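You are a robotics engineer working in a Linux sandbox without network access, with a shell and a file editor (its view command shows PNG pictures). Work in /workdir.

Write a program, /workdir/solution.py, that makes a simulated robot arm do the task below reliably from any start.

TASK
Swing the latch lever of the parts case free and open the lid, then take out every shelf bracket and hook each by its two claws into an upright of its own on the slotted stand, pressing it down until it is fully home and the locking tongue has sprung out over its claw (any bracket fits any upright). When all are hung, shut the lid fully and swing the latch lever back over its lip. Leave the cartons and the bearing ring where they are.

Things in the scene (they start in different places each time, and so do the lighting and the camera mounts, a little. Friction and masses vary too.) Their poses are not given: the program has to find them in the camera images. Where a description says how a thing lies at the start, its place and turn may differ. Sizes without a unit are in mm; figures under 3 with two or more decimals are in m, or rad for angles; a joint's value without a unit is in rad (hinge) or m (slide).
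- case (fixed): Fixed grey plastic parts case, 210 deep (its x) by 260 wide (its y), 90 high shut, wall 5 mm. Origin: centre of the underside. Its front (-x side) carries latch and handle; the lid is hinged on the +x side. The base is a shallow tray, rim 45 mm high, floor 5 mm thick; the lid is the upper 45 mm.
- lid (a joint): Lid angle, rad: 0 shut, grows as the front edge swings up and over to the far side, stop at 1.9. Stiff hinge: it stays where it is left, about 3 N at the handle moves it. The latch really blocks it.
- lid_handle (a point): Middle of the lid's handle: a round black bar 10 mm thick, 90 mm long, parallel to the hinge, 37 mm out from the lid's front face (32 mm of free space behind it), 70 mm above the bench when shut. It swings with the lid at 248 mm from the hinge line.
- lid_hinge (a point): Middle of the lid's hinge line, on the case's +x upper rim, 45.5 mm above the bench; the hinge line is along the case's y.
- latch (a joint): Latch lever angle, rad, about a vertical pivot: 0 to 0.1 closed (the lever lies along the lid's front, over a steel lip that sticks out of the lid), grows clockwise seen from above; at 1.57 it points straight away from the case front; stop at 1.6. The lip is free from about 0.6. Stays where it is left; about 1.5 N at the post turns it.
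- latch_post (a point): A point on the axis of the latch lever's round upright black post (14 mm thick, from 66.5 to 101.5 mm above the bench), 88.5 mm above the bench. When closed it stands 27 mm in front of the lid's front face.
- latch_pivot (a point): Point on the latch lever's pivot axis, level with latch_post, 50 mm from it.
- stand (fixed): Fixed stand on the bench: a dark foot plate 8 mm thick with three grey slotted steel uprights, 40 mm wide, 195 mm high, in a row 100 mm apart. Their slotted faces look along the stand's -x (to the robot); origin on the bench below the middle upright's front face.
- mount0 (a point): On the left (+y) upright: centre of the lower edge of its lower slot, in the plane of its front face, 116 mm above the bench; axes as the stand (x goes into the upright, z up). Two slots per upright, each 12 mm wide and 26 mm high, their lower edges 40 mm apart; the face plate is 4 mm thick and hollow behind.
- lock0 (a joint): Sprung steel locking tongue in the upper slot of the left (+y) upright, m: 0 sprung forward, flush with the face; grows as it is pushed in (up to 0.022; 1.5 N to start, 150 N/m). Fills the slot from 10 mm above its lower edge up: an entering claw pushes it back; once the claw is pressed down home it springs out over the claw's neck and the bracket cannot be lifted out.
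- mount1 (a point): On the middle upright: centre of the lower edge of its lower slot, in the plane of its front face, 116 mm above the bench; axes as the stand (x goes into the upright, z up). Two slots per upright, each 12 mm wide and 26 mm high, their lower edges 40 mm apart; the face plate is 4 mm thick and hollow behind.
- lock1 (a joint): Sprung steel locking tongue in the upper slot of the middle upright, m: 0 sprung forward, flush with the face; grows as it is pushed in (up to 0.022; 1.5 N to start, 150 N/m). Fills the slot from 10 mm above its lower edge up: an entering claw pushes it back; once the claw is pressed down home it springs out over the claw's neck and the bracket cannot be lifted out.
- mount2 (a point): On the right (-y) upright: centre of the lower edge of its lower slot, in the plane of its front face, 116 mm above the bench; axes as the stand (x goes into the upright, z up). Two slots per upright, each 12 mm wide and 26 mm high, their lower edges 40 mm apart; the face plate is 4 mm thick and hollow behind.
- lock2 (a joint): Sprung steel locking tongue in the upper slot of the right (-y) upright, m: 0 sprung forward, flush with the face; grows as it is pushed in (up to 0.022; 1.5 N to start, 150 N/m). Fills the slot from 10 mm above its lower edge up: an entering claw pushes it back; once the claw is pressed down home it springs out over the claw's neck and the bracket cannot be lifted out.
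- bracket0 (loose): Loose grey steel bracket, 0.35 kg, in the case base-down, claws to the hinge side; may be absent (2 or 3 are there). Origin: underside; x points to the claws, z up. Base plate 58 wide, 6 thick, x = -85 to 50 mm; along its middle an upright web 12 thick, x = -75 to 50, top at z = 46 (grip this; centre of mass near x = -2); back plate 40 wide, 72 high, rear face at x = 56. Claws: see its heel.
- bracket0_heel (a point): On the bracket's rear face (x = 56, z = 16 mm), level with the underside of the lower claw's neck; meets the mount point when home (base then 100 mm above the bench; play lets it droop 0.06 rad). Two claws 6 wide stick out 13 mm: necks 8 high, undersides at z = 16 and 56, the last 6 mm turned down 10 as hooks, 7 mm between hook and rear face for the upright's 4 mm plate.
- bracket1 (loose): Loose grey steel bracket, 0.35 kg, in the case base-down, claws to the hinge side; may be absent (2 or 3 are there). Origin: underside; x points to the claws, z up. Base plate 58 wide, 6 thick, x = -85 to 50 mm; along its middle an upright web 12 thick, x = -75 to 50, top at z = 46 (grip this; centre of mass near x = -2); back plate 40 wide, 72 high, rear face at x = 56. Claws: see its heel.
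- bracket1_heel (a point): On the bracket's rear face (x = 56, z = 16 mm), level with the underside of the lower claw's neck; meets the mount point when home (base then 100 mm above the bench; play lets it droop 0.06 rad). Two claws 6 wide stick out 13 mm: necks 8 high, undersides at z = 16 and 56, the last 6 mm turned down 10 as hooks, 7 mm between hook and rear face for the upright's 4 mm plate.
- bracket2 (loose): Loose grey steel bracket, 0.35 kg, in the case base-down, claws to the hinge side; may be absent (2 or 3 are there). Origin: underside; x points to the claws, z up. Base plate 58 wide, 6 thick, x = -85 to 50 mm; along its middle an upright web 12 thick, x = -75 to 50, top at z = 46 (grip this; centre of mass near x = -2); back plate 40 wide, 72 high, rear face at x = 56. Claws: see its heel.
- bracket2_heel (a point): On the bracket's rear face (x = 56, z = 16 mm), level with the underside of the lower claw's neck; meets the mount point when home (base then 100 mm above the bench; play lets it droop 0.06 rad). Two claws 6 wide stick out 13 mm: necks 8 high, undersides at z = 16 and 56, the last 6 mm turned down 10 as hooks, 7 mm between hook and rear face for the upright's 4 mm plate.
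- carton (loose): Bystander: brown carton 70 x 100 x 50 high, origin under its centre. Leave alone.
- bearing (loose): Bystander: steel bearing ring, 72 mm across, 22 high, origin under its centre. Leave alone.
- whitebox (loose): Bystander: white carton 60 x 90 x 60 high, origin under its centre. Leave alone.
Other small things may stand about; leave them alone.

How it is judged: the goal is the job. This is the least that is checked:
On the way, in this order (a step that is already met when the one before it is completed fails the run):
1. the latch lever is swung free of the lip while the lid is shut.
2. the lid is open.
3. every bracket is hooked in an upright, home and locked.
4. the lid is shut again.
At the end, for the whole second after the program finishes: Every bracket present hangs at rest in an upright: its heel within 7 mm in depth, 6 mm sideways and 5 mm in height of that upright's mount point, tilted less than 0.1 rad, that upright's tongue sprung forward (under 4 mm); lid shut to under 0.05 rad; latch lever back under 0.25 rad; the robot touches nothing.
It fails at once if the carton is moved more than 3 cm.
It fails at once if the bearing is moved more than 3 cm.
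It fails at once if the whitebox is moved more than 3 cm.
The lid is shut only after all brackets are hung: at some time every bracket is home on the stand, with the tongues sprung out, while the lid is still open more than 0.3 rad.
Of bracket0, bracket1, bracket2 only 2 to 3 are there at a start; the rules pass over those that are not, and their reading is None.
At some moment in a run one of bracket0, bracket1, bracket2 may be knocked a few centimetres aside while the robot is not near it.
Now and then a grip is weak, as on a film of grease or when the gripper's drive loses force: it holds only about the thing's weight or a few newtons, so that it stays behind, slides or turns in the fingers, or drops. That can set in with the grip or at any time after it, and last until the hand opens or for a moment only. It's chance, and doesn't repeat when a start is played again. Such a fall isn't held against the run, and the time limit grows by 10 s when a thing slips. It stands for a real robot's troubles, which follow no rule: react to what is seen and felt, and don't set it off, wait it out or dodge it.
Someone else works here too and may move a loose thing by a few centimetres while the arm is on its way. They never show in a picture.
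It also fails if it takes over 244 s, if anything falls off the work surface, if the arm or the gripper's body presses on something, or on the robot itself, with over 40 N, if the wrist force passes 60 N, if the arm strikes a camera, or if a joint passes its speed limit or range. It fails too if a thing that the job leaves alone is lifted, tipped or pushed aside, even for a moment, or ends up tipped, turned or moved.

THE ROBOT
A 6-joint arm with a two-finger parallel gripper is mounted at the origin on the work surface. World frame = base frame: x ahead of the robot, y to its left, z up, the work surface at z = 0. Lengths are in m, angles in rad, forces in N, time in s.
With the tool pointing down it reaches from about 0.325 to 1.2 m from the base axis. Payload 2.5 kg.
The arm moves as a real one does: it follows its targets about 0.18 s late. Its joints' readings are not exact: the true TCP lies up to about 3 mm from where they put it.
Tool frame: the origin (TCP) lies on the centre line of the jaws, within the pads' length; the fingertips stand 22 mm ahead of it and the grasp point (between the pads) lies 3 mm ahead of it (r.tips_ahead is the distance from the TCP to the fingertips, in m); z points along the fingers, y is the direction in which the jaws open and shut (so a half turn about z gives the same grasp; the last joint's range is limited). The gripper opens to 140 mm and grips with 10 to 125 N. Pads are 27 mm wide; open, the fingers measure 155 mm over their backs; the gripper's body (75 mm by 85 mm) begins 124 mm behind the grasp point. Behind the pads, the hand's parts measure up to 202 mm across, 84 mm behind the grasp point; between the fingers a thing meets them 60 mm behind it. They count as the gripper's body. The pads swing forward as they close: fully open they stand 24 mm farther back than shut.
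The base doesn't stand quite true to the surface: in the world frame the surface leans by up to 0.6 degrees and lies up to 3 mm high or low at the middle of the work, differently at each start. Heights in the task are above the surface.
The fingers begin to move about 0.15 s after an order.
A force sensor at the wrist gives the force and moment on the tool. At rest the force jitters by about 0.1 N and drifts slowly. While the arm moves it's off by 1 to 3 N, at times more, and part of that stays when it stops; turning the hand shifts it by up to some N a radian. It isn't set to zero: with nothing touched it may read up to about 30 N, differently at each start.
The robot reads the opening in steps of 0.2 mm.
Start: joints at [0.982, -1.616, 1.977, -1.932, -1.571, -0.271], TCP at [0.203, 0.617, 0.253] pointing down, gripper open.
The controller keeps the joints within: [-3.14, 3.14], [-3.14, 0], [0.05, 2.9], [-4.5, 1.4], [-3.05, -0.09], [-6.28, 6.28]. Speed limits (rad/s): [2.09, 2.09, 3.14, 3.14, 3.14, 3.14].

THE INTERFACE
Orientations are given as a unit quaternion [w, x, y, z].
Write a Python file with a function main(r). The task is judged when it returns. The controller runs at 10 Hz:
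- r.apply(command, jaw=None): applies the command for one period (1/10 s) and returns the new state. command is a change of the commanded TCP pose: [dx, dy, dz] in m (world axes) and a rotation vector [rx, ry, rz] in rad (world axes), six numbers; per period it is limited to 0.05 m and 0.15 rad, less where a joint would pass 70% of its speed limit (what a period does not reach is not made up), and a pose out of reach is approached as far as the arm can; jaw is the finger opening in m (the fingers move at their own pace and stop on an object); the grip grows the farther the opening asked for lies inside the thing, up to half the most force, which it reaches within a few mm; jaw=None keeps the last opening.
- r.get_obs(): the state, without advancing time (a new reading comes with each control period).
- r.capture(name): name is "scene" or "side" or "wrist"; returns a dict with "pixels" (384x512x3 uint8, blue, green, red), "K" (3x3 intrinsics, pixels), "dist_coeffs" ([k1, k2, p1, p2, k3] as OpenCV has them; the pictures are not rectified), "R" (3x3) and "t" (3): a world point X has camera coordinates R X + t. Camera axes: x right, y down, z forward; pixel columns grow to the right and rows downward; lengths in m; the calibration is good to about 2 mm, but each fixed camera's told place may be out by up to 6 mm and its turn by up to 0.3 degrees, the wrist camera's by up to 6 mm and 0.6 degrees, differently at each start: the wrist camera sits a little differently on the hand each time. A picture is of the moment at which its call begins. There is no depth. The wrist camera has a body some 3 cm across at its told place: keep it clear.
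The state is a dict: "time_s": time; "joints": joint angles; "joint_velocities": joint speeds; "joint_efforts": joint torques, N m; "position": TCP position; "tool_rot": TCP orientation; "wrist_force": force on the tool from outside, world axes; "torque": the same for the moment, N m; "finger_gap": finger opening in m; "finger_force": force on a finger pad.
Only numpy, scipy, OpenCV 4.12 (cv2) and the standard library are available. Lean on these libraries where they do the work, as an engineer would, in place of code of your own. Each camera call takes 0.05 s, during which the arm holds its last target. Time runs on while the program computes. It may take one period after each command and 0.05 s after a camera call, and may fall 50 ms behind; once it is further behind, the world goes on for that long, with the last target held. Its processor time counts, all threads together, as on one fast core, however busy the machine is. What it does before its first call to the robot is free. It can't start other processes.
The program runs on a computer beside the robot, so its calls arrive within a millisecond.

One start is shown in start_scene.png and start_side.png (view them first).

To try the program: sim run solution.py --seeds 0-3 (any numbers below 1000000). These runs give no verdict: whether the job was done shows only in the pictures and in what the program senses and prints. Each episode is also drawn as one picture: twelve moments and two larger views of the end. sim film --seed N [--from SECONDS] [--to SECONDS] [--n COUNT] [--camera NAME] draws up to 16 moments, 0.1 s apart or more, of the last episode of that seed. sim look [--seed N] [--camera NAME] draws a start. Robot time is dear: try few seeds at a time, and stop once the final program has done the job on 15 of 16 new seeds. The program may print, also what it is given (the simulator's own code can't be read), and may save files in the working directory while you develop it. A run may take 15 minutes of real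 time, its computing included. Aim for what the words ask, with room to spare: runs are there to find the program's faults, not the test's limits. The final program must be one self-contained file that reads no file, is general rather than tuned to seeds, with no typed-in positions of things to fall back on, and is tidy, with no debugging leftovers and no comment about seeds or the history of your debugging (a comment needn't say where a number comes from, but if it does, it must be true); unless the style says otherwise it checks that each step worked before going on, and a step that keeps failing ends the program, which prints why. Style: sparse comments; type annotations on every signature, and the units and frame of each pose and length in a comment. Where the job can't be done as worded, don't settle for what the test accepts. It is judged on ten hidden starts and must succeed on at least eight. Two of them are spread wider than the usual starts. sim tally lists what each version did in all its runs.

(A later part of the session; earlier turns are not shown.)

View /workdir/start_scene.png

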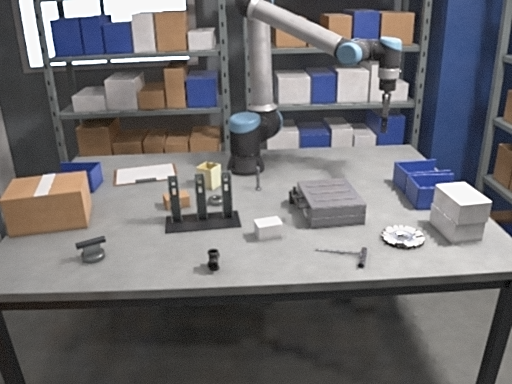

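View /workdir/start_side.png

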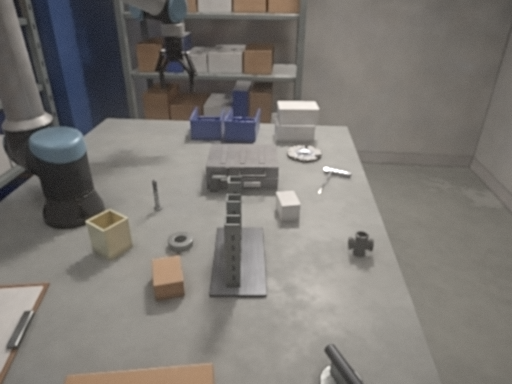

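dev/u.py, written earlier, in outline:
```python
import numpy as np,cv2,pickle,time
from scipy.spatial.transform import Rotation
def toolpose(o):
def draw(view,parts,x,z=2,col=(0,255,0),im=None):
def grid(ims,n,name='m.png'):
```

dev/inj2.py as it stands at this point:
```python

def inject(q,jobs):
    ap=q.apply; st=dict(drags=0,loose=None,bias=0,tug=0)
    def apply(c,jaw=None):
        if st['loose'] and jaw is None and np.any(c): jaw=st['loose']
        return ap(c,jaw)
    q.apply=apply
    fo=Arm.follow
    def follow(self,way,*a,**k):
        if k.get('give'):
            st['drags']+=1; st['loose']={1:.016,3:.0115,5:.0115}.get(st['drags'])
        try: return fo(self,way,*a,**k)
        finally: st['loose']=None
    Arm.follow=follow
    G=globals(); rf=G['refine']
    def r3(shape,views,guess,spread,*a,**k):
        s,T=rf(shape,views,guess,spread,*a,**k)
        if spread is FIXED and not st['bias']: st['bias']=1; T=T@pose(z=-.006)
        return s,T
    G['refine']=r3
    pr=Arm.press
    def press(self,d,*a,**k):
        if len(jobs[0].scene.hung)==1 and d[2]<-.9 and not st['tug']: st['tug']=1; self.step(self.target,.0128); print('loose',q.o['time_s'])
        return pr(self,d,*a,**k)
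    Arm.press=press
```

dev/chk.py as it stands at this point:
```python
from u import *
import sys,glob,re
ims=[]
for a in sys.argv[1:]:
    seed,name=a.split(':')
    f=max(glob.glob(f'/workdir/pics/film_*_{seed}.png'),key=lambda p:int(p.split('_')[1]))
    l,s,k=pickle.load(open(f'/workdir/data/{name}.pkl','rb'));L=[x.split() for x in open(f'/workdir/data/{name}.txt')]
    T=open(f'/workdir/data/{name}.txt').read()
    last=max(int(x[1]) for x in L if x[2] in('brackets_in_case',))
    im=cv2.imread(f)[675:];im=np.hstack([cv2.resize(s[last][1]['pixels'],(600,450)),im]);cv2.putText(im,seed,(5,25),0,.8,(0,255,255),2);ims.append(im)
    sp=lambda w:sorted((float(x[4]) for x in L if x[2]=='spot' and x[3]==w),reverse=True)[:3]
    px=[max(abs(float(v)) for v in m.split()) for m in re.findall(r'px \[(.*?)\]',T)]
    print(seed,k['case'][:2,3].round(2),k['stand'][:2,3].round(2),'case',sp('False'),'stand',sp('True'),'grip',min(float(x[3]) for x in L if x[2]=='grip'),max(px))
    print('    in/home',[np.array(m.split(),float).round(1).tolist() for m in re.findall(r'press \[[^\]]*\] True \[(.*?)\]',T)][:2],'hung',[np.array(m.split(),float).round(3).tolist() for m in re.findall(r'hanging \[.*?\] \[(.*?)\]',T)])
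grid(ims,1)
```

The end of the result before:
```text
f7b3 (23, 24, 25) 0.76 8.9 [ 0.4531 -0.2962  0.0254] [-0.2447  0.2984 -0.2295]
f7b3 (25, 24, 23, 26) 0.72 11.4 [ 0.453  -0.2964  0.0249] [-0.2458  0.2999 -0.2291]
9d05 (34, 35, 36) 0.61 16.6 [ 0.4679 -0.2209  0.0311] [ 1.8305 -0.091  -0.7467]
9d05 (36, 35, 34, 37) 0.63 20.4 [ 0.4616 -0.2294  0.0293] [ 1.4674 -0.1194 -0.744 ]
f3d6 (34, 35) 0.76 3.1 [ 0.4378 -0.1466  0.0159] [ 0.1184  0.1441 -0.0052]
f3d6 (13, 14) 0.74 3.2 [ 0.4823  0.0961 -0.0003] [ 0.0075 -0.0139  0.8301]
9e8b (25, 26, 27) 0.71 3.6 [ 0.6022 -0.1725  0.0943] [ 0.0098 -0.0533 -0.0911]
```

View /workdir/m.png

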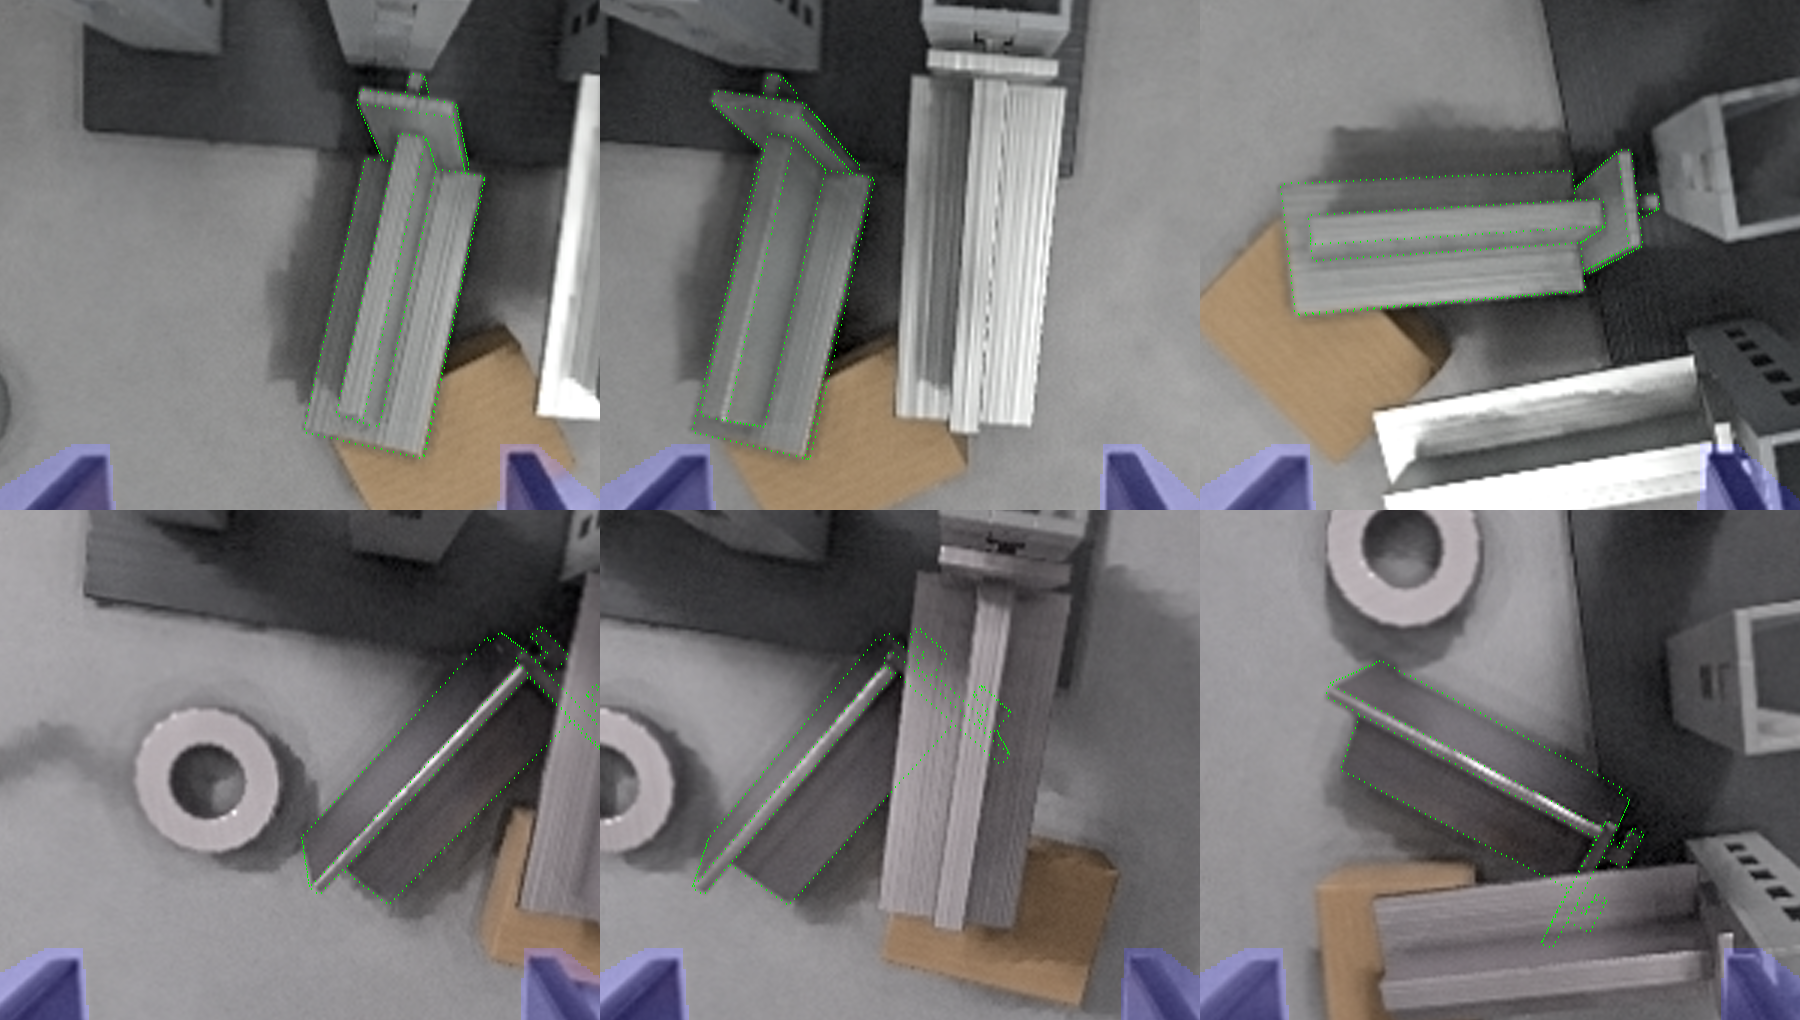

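```bash
cd /workdir; python3 - <<'E'
s=open('dev/inj2.py').read()
s=s.replace("{1:.016,3:.0115,5:.0115}","{2:.03}").replace("bias=0,tug=0","bias=1,tug=0,t2=0")
s=s.replace("        return pr(self","        if d[2]>.9 and not st['t2']: st['t2']=1; self.step(self.target,.0128); print('loose tug',q.o['time_s'])\n        return pr(self")
open('dev/inj2.py','w').write(s)
E
cat dev/recorded.py dev/inj2.py > dev/faults.py; sim run dev/faults.py --seeds 101; grep -E 'press|hanging|joint|stand ' data/f7b3.txt | cut -c1-110
```

```text
seed 101: ran (144.17 s, 4.52 s of it while the program computed)
  peaks (forces smoothed over 0.04 s; joint_speed as a share of its limit): {'wrist_N': 24.81, 'joint_speed': 0.45}; upsets: ['bracket0 knocked at 26.4 s']
  printed:
    rec f7b3
    At 32 s, opening the lid: the lid stands at 0.00 rad.
    loose tug 68.5417
    At 72 s, hanging a bracket: the tongue did not hold against a tug.
    At 93 s, hanging a bracket: the fingers did not close firmly on the bracket.
    loose 93.2333
    Done: 2 brackets hung and locked, lid at 0.000 rad, latch at 0.066 rad.
seed 101 drawn, picture: /workdir/pics/film_21_101.png
1 run
11.9 6 _joint_angle latch 0
20.2 7 _joint_angle latch 1.125
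31.6 8 _joint_angle lid 0
45.3 9 _joint_angle lid 1.837
60.8 14 stand 0.88 [-0.0135 -0.7333  0.304 ]
64.6 14 press [ 1.  -0.1  0. ] True [-0.8518  0.2493 13.3126] [-5.4307 -0.4696 -0.1897]
66.8 14 press [ 0.  0. -1.] False [-1.9022  0.263   2.6984] [-3.0758  0.111   0.6509]
68.4 14 press [ 0.  0. -1.] True [-1.0754 -0.3301 -0.6465] [0.3375 0.1528 7.6947]
69.7 14 press [-0. -0.  1.] False [-1.4601 -0.0252  5.8184] [-0.1014 -0.0634  3.4718]
72.1 14 press [ 0.  0. -1.] True [-1.4111 -0.1019 -7.3522] [-1.2103  0.6117  5.9963]
73.6 15 hanging [ 0.1401 -0.1493  0.3699] [ 0.0073 -0.0571  0.0091]
79.0 17 press [ 0.  0. -1.] False [-0.9391 -0.2405  0.4822] [-2.5333  1.3048  4.0388]
79.6 17 press [ 0.  0. -1.] True [-0.9391 -0.3206  0.3643] [-4.637   2.3204  6.9955]
80.6 17 press [-0. -0.  1.] True [-1.1173  0.2348  2.9784] [ 3.3378 -0.9046 -7.2607]
81.5 17 press [ 0.  0. -1.] True [-0.9492 -0.2192  0.427 ] [-3.4415  2.6224  5.4939]
83.0 18 hanging [-0.1073 -0.3073  0.379 ] [ 0.0132 -0.0572  0.0056]
94.0 21 press [ 0.  0. -1.] False [-100.3324  395.8652  -99.5572] [-0.4951  0.0486  0.4012]
105.9 26 stand 0.8 [ 0.3083 -0.3746 -0.1433]
109.9 26 press [ 1.  -0.1  0. ] True [ 0.0045  0.2235 13.3612] [-4.805  -0.0477  0.1571]
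112.1 26 press [ 0. -0. -1.] False [-0.8636  0.2187  2.8281] [ 0.1861  0.0838 -0.0209]
113.2 26 press [ 0. -0. -1.] True [-0.1742 -0.3298  1.4322] [0.1613 0.3112 7.9247]
114.4 26 press [-0.  0.  1.] True [-1.2589  0.5313  4.6578] [ 0.1343  0.1657 -4.6534]
115.4 26 press [ 0. -0. -1.] True [-0.3849 -0.161   1.7136] [0.6982 0.0951 4.929 ]
116.9 27 hanging [-0.3251 -0.2818 -0.1862] [ 0.0052 -0.0469  0.007 ]
133.1 28 press [ 0.  0. -1.] True [ 68.6822 183.7848 -64.7304] [-2.8158 -5.4294  5.0677]
134.6 29 _joint_angle lid 0
142.8 30 _joint_angle latch 0.066
```

```bash
cd /workdir; python3 - <<'E'
import ast,re
src=open('solution.py').read();t=ast.parse(src)
for f in ast.walk(t):
    if isinstance(f,ast.FunctionDef):
        if f.returns is None or any(a.annotation is None and a.arg!='self' for a in f.args.args):print('unannotated',f.name)
        if len(re.findall(r'\b'+f.name+r'\b',src))<2:print('unused',f.name)
for n in set(re.findall(r'\b[A-Z][A-Z_]{2,}\b',src)):
    if len(re.findall(r'\b'+n+r'\b',src))<2:print('unused',n)
print([l for l in src.splitlines() if re.search('seed|open\(|pickle',l) or len(l)>120])
E
md5sum solution.py; sim run solution.py --seeds 200-203; sim run solution.py --seeds 204-207
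```

```text
unused main
unused INTER_CUBIC
unused INTER_LINEAR
unused INTER_NEAREST
[]
acfe574898c1005d5e6c1fed23df026d  solution.py
seed 200: ran (134.59 s, 3.74 s of it while the program computed)
  peaks (forces smoothed over 0.04 s; joint_speed as a share of its limit): {'wrist_N': 26.28, 'joint_speed': 0.42}
  printed:
    Done: 3 brackets hung and locked, lid at 0.008 rad, latch at 0.042 rad.
seed 201: ran (111.79 s, 3.49 s of it while the program computed)
  peaks (forces smoothed over 0.04 s; joint_speed as a share of its limit): {'wrist_N': 26.11, 'joint_speed': 0.44}; upsets: ['bracket2 knocked at 9.4 s']
  printed:
    Done: 2 brackets hung and locked, lid at 0.000 rad, latch at 0.052 rad.
seed 202: ran (115.55 s, 3.75 s of it while the program computed)
  peaks (forces smoothed over 0.04 s; joint_speed as a share of its limit): {'wrist_N': 26.76, 'joint_speed': 0.43}; upsets: ['bracket1 knocked at 29.3 s']
  printed:
    Done: 2 brackets hung and locked, lid at 0.000 rad, latch at 0.031 rad.
seed 203: ran (110.56 s, 3.56 s of it while the program computed)
  peaks (forces smoothed over 0.04 s; joint_speed as a share of its limit): {'wrist_N': 21.83, 'joint_speed': 0.42}; upsets: ['bracket1 knocked at 12.8 s']
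  printed:
    Done: 2 brackets hung and locked, lid at 0.004 rad, latch at 0.033 rad.
seed 200 drawn, picture: /workdir/pics/film_25_200.png
seed 201 drawn, picture: /workdir/pics/film_25_201.png
seed 202 drawn, picture: /workdir/pics/film_25_202.png
seed 203 drawn, picture: /workdir/pics/film_25_203.png
4 run
seed 204: ran (113.6 s, 3.9 s of it while the program computed)
  peaks (forces smoothed over 0.04 s; joint_speed as a share of its limit): {'wrist_N': 20.4, 'joint_speed': 0.43}; upsets: ['bracket0 knocked at 20.7 s']
  printed:
    Done: 2 brackets hung and locked, lid at 0.002 rad, latch at 0.074 rad.
seed 205: ran (111.18 s, 3.48 s of it while the program computed)
  peaks (forces smoothed over 0.04 s; joint_speed as a share of its limit): {'wrist_N': 25.28, 'joint_speed': 0.43}; upsets: ['bracket0 knocked at 11.7 s']
  printed:
    Done: 2 brackets hung and locked, lid at 0.011 rad, latch at 0.043 rad.
seed 206: ran (150.86 s, 5.46 s of it while the program computed)
  peaks (forces smoothed over 0.04 s; joint_speed as a share of its limit): {'wrist_N': 22.56, 'joint_speed': 0.45}; upsets: ['bracket1 knocked at 59.0 s']
  printed:
    At 68 s, hanging a bracket: the bracket is no longer between the fingers.
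    Done: 3 brackets hung and locked, lid at 0.003 rad, latch at 0.041 rad.
seed 207: ran (110.19 s, 3.49 s of it while the program computed)
  peaks (forces smoothed over 0.04 s; joint_speed as a share of its limit): {'wrist_N': 20.75, 'joint_speed': 0.44}; upsets: ['bracket2 knocked at 58.9 s']
  printed:
    Done: 2 brackets hung and locked, lid at 0.010 rad, latch at 0.038 rad.
seed 204 drawn, picture: /workdir/pics/film_29_204.png
seed 205 drawn, picture: /workdir/pics/film_29_205.png
seed 206 drawn, picture: /workdir/pics/film_29_206.png
seed 207 drawn, picture: /workdir/pics/film_29_207.png
4 run
<stdin>:9: SyntaxWarning: invalid escape sequence '\('
```

```bash
cd /workdir; cat > dev/ends.py <<'E'
from u import *
import sys,glob,subprocess
ims=[]
for a in sys.argv[1:]:
    seed,T=a.split(':');t=float(T)-20.3
    f=max(glob.glob(f'/workdir/pics/film_*_{seed}.png'),key=lambda p:int(p.split('_')[1]))
    p=subprocess.run(f'sim film --seed {seed} --from {t} --to {t+.1} --n 1 --camera wrist',shell=True,capture_output=True,text=True).stdout.split()[-1]
    w=cv2.imread(p);w=w[:,:w.shape[0]*4//3]
    im=np.hstack([cv2.resize(w,(600,450)),cv2.imread(f)[675:]]);cv2.putText(im,seed,(5,60),0,1.2,(0,255,255),2)
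    im=np.hstack([im[:330,150:600],im[:330,750:1080],im[90:420,1290:1650]]);ims.append(cv2.resize(im,None,fx=.85,fy=.85,interpolation=cv2.INTER_AREA))
grid(ims,2)
E
python3 dev/ends.py 200:134.6 201:111.8 202:115.5 203:110.6 204:113.6 205:111.2 206:150.9 207:110.2
```

View /workdir/m.png

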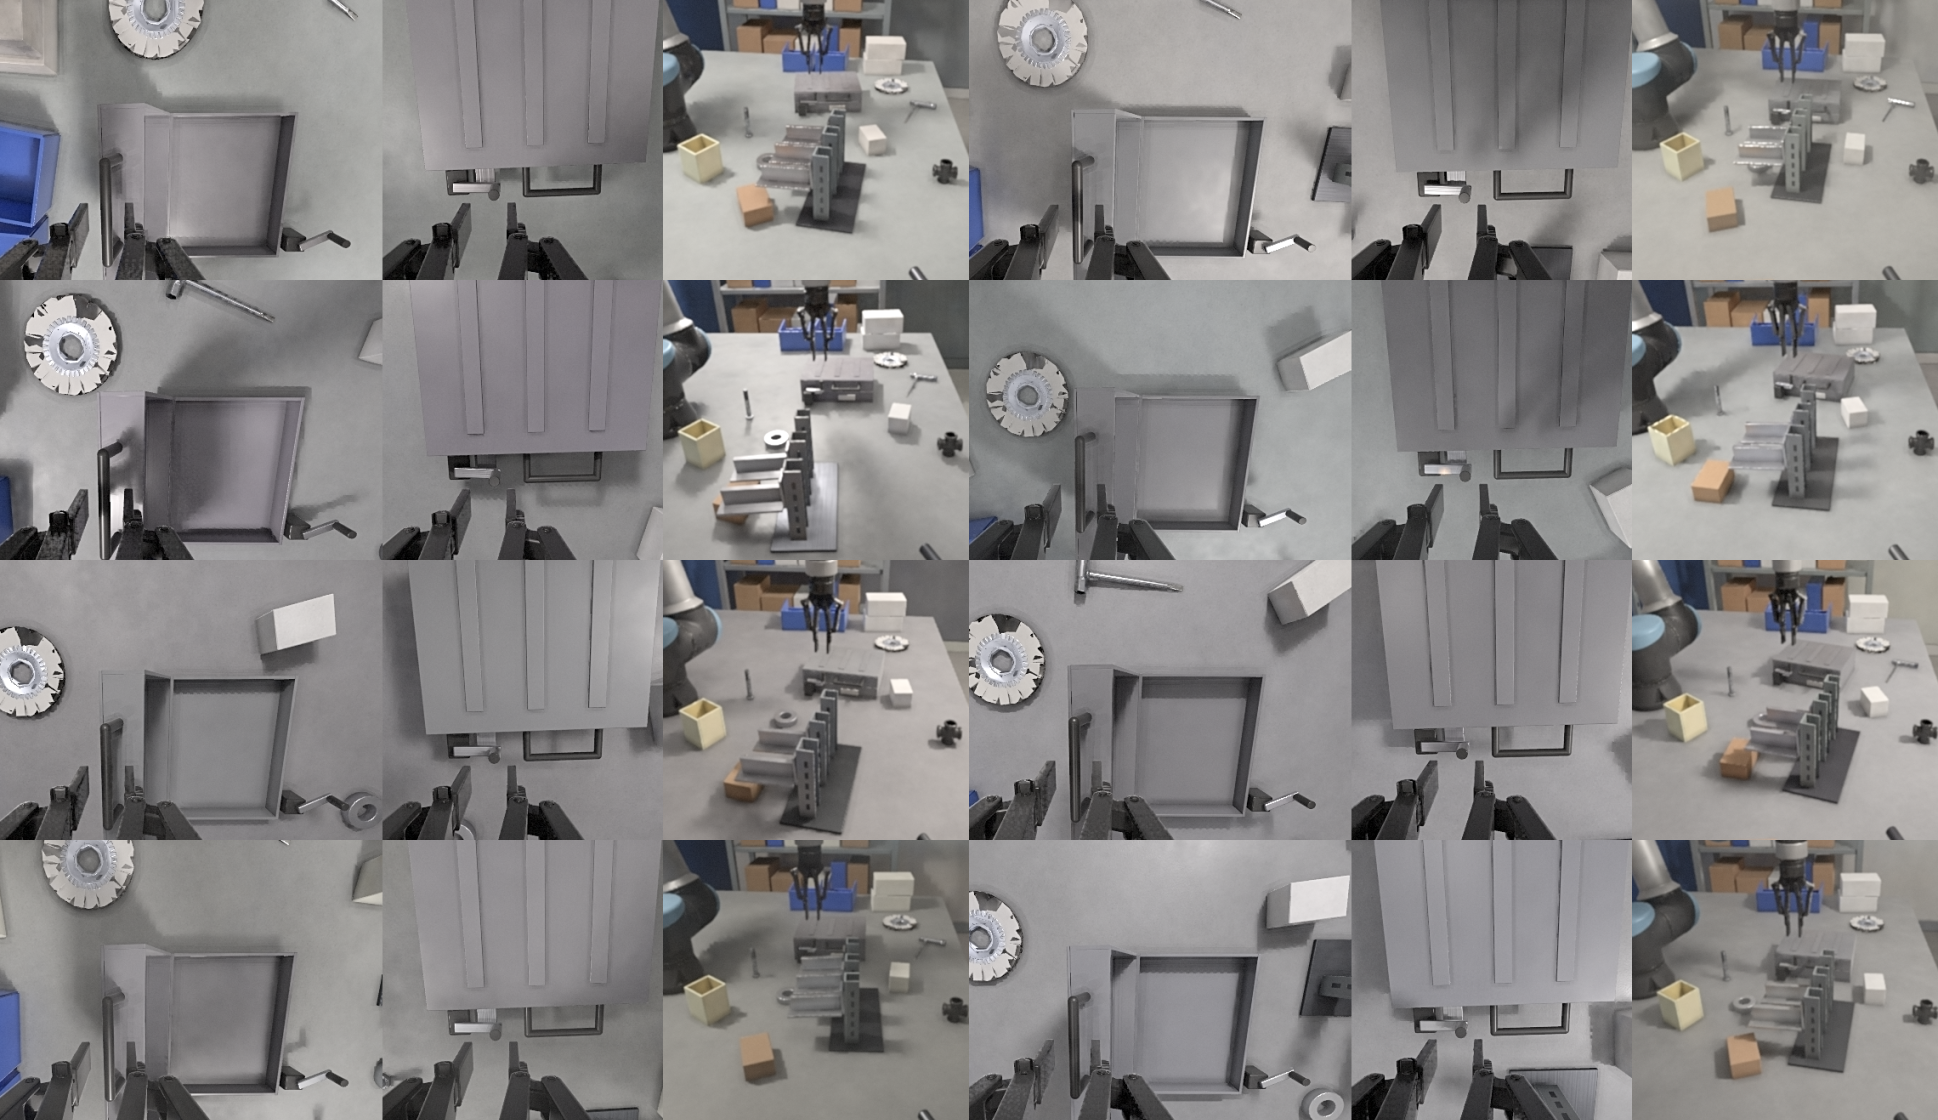

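```bash
cd /workdir; (sim run solution.py --seeds 208-211; sim run solution.py --seeds 212-215) | tee dev/last.txt; python3 dev/ends.py $(sed -n 's/^seed \([0-9]*\): ran (\([0-9.]*\) s.*/\1:\2/p' dev/last.txt)
```

View /workdir/m.png

```text
seed 208: ran (113.12 s, 3.02 s of it while the program computed)
  peaks (forces smoothed over 0.04 s; joint_speed as a share of its limit): {'wrist_N': 26.02, 'joint_speed': 0.44}; upsets: ['bracket1 knocked at 27.2 s']
  printed:
    Done: 2 brackets hung and locked, lid at 0.008 rad, latch at 0.039 rad.
seed 209: ran (135.64 s, 3.79 s of it while the program computed)
  peaks (forces smoothed over 0.04 s; joint_speed as a share of its limit): {'wrist_N': 24.52, 'joint_speed': 0.45}
  printed:
    Done: 3 brackets hung and locked, lid at 0.014 rad, latch at 0.040 rad.
seed 210: ran (133.92 s, 3.27 s of it while the program computed)
  peaks (forces smoothed over 0.04 s; joint_speed as a share of its limit): {'wrist_N': 21.04, 'joint_speed': 0.42}; upsets: ['bracket1 knocked at 58.7 s']
  printed:
    Done: 3 brackets hung and locked, lid at 0.011 rad, latch at 0.022 rad.
seed 211: ran (110.44 s, 3.24 s of it while the program computed)
  peaks (forces smoothed over 0.04 s; joint_speed as a share of its limit): {'wrist_N': 20.95, 'joint_speed': 0.44}; upsets: ['bracket2 knocked at 25.2 s']
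  printed:
    Done: 2 brackets hung and locked, lid at 0.008 rad, latch at 0.040 rad.
seed 208 drawn, picture: /workdir/pics/film_33_208.png
seed 209 drawn, picture: /workdir/pics/film_33_209.png
seed 210 drawn, picture: /workdir/pics/film_33_210.png
seed 211 drawn, picture: /workdir/pics/film_33_211.png
4 run
seed 212: ran (113.3 s, 3.5 s of it while the program computed)
  peaks (forces smoothed over 0.04 s; joint_speed as a share of its limit): {'wrist_N': 23.49, 'joint_speed': 0.45}
  printed:
    Done: 2 brackets hung and locked, lid at 0.004 rad, latch at 0.025 rad.
seed 213: ran (111.77 s, 3.17 s of it while the program computed)
  peaks (forces smoothed over 0.04 s; joint_speed as a share of its limit): {'wrist_N': 23.11, 'joint_speed': 0.44}
  printed:
    Done: 2 brackets hung and locked, lid at 0.008 rad, latch at 0.024 rad.
seed 214: ran (138.44 s, 4.14 s of it while the program computed)
  peaks (forces smoothed over 0.04 s; joint_speed as a share of its limit): {'wrist_N': 22.16, 'joint_speed': 0.45}; upsets: ['bracket2 knocked at 19.0 s']
  printed:
    At 46 s, hanging a bracket: the bracket has slipped in the fingers.
    At 61 s, hanging a bracket: the fingers did not close firmly on the bracket.
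    Done: 2 brackets hung and locked, lid at 0.014 rad, latch at 0.034 rad.
seed 215: ran (131.97 s, 3.62 s of it while the program computed)
  peaks (forces smoothed over 0.04 s; joint_speed as a share of its limit): {'wrist_N': 22.85, 'joint_speed': 0.42}; upsets: ['bracket0 knocked at 48.1 s']
  printed:
    Done: 3 brackets hung and locked, lid at 0.001 rad, latch at 0.013 rad.
seed 212 drawn, picture: /workdir/pics/film_37_212.png
seed 213 drawn, picture: /workdir/pics/film_37_213.png
seed 214 drawn, picture: /workdir/pics/film_37_214.png
seed 215 drawn, picture: /workdir/pics/film_37_215.png
4 run
```

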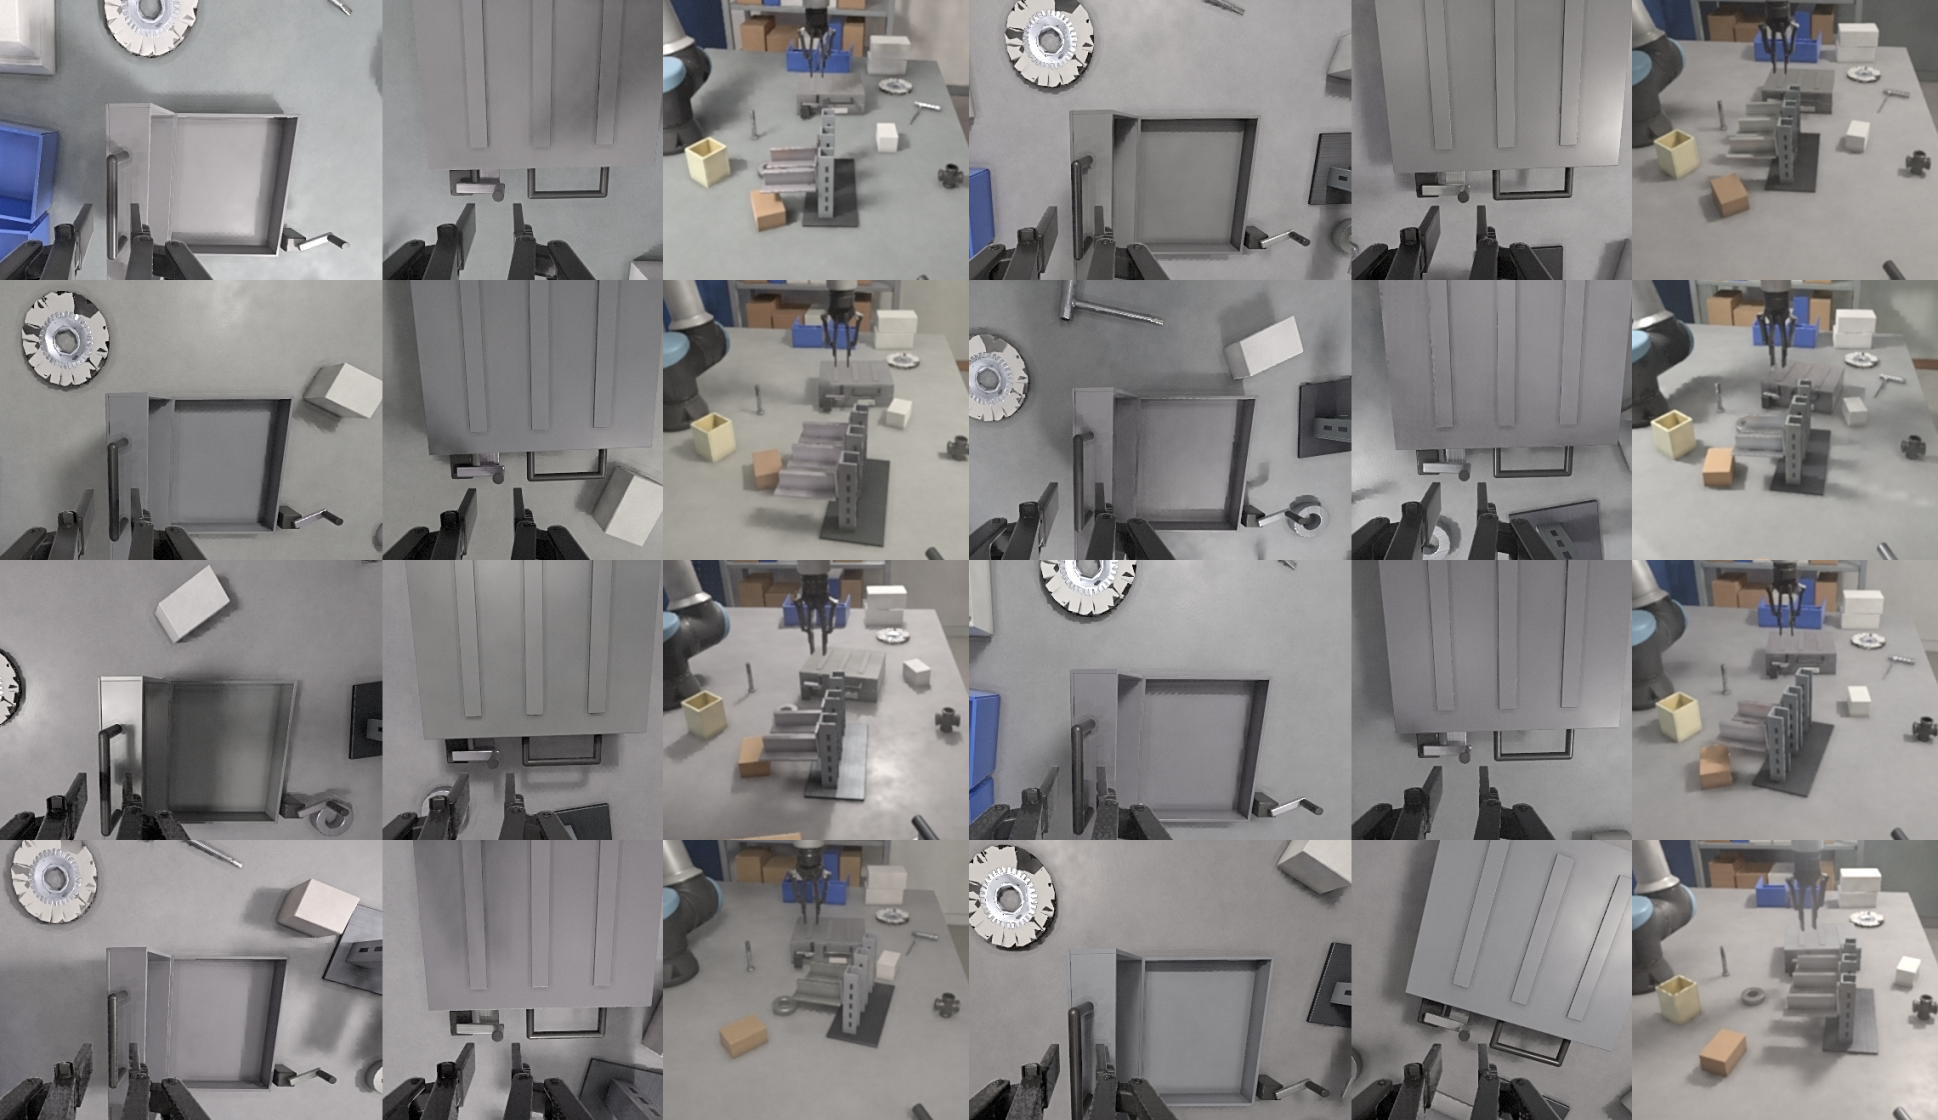

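```bash
cd /workdir; md5sum solution.py; sim tally
```

```text
acfe574898c1005d5e6c1fed23df026d  solution.py
versions 1-1: 1 runs
version 2, dev/e1.py: 1 runs, on seeds 0; peak wrist force 1 N, highest fall 0 mm, largest shift of a thing to be left alone 0 mm
version 3, dev/recorded.py: 1 runs, on seeds 1; peak wrist force 32 N, highest fall 0 mm, largest shift of a thing to be left alone 0 mm
version 4, dev/recorded.py: 1 runs, on seeds 4; peak wrist force 20 N, highest fall 74 mm, largest shift of a thing to be left alone 0 mm
version 5, dev/recorded.py: 1 runs, on seeds 4; peak wrist force 35 N, highest fall 1 mm, largest shift of a thing to be left alone 0 mm
version 6, dev/recorded.py: 4 runs, on seeds 5-8; peak wrist force 40 N, highest fall 1 mm, largest shift of a thing to be left alone 0 mm
version 7, dev/drops.py: 2 runs, on seeds 2-3; peak wrist force 28 N, highest fall 97 mm, largest shift of a thing to be left alone 3 mm
version 8, dev/drops.py: 1 runs, on seeds 3; peak wrist force 61 N, highest fall 59 mm, largest shift of a thing to be left alone 32 mm
version 9, dev/recorded.py: 3 runs, on seeds 9-11; peak wrist force 26 N, highest fall 1 mm, largest shift of a thing to be left alone 0 mm
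version 10, dev/recorded.py: 4 runs, on seeds 100-103; peak wrist force 28 N, highest fall 1 mm, largest shift of a thing to be left alone 0 mm
version 11, dev/faults.py: 1 runs, on seeds 101; peak wrist force 19 N, highest fall 14 mm, largest shift of a thing to be left alone 8 mm
version 12, dev/faults.py: 1 runs, on seeds 101; peak wrist force 25 N, highest fall 1 mm, largest shift of a thing to be left alone 0 mm
version 13, solution.py as it stands: 16 runs, on seeds 200-215; peak wrist force 27 N, highest fall 1 mm, largest shift of a thing to be left alone 0 mm
```

```bash
cd /workdir; python3 - <<'E'
import subprocess,cv2,numpy as np
ims=[]
for t in (0,52.5,53.3,54.5,63,68,75,124,125.5,155,159,165):
    p=subprocess.run(f'sim film --seed 3 --from {t} --to {t+.1} --n 1 --camera side',shell=True,capture_output=True,text=True).stdout.split()[-1]
    w=cv2.imread(p);w=cv2.resize(w[:,:w.shape[0]*4//3],(1024,768),interpolation=cv2.INTER_CUBIC)[300:660,150:630].copy();cv2.putText(w,str(t),(5,25),0,.8,(0,255,255),2);ims.append(w)
cv2.imwrite('m.png',np.vstack([np.hstack(ims[i:i+4]) for i in (0,4,8)]))
E
```

View /workdir/m.png

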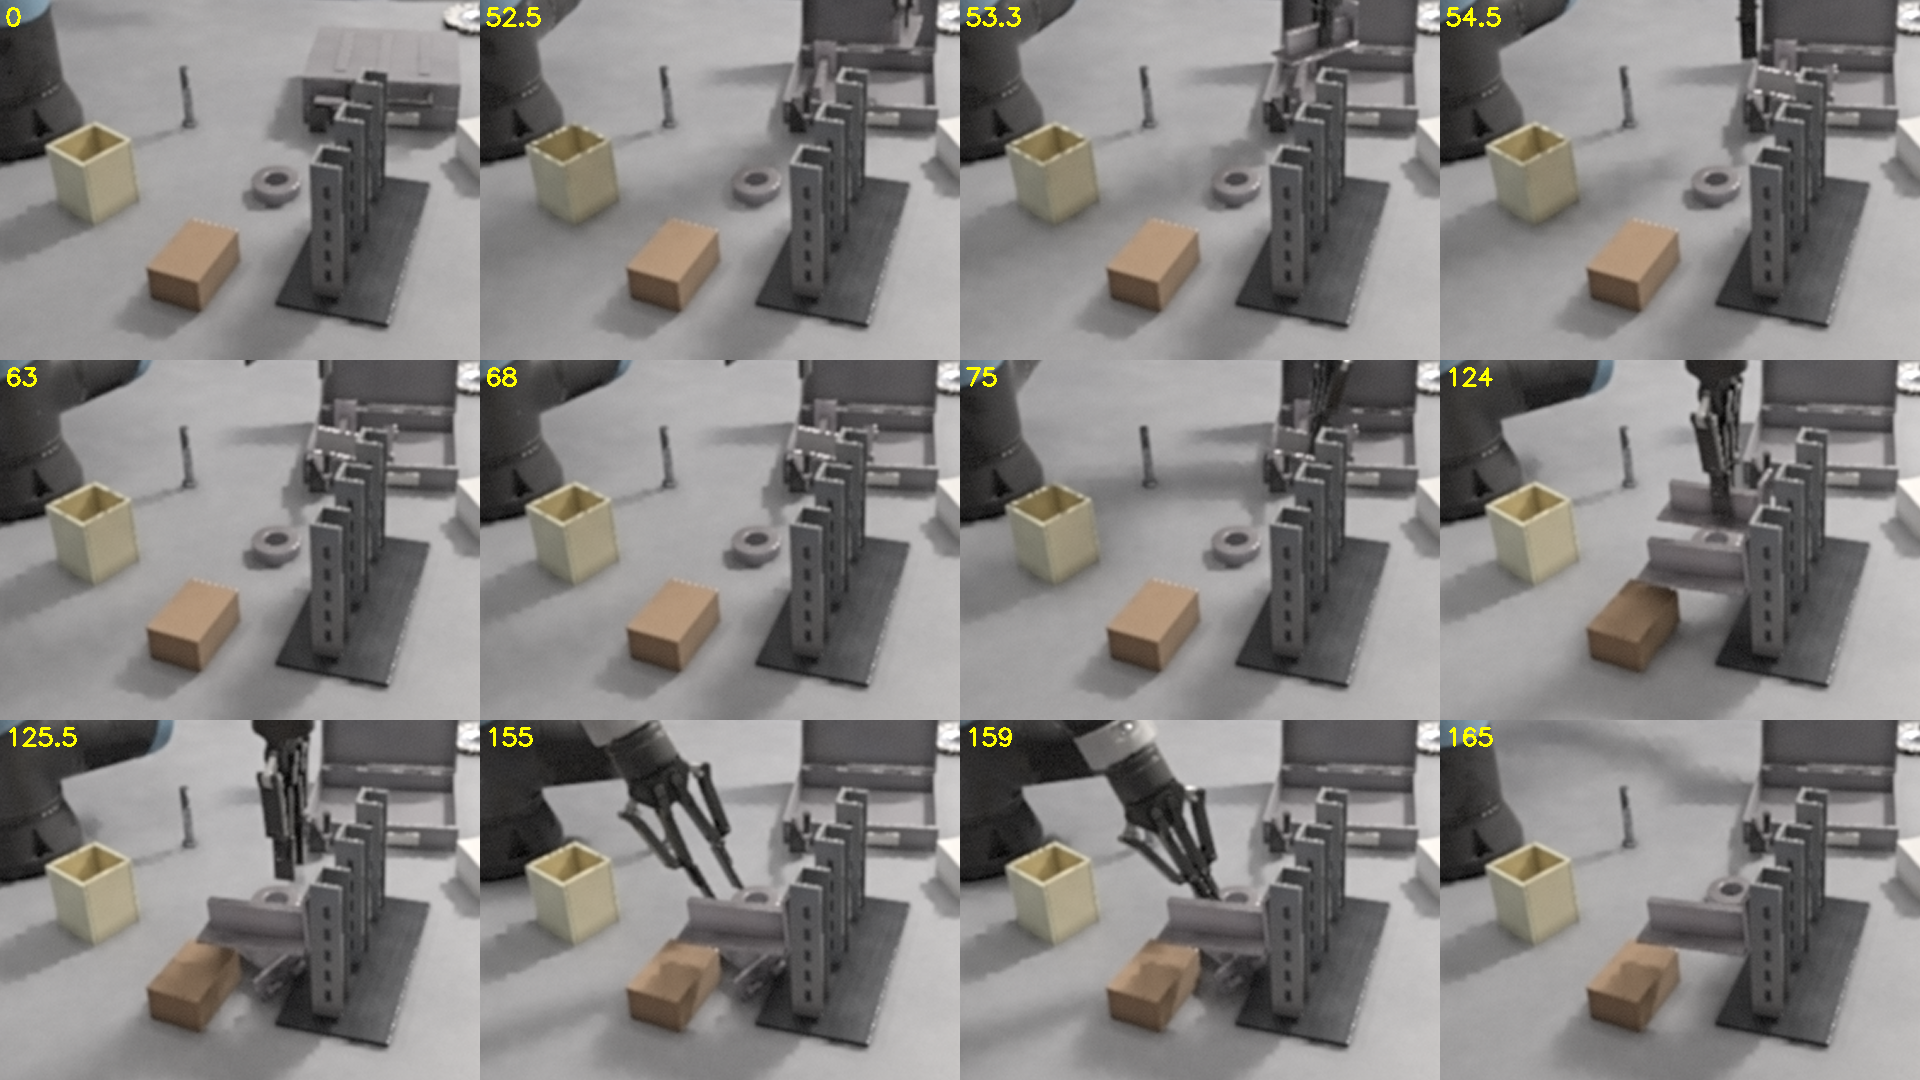

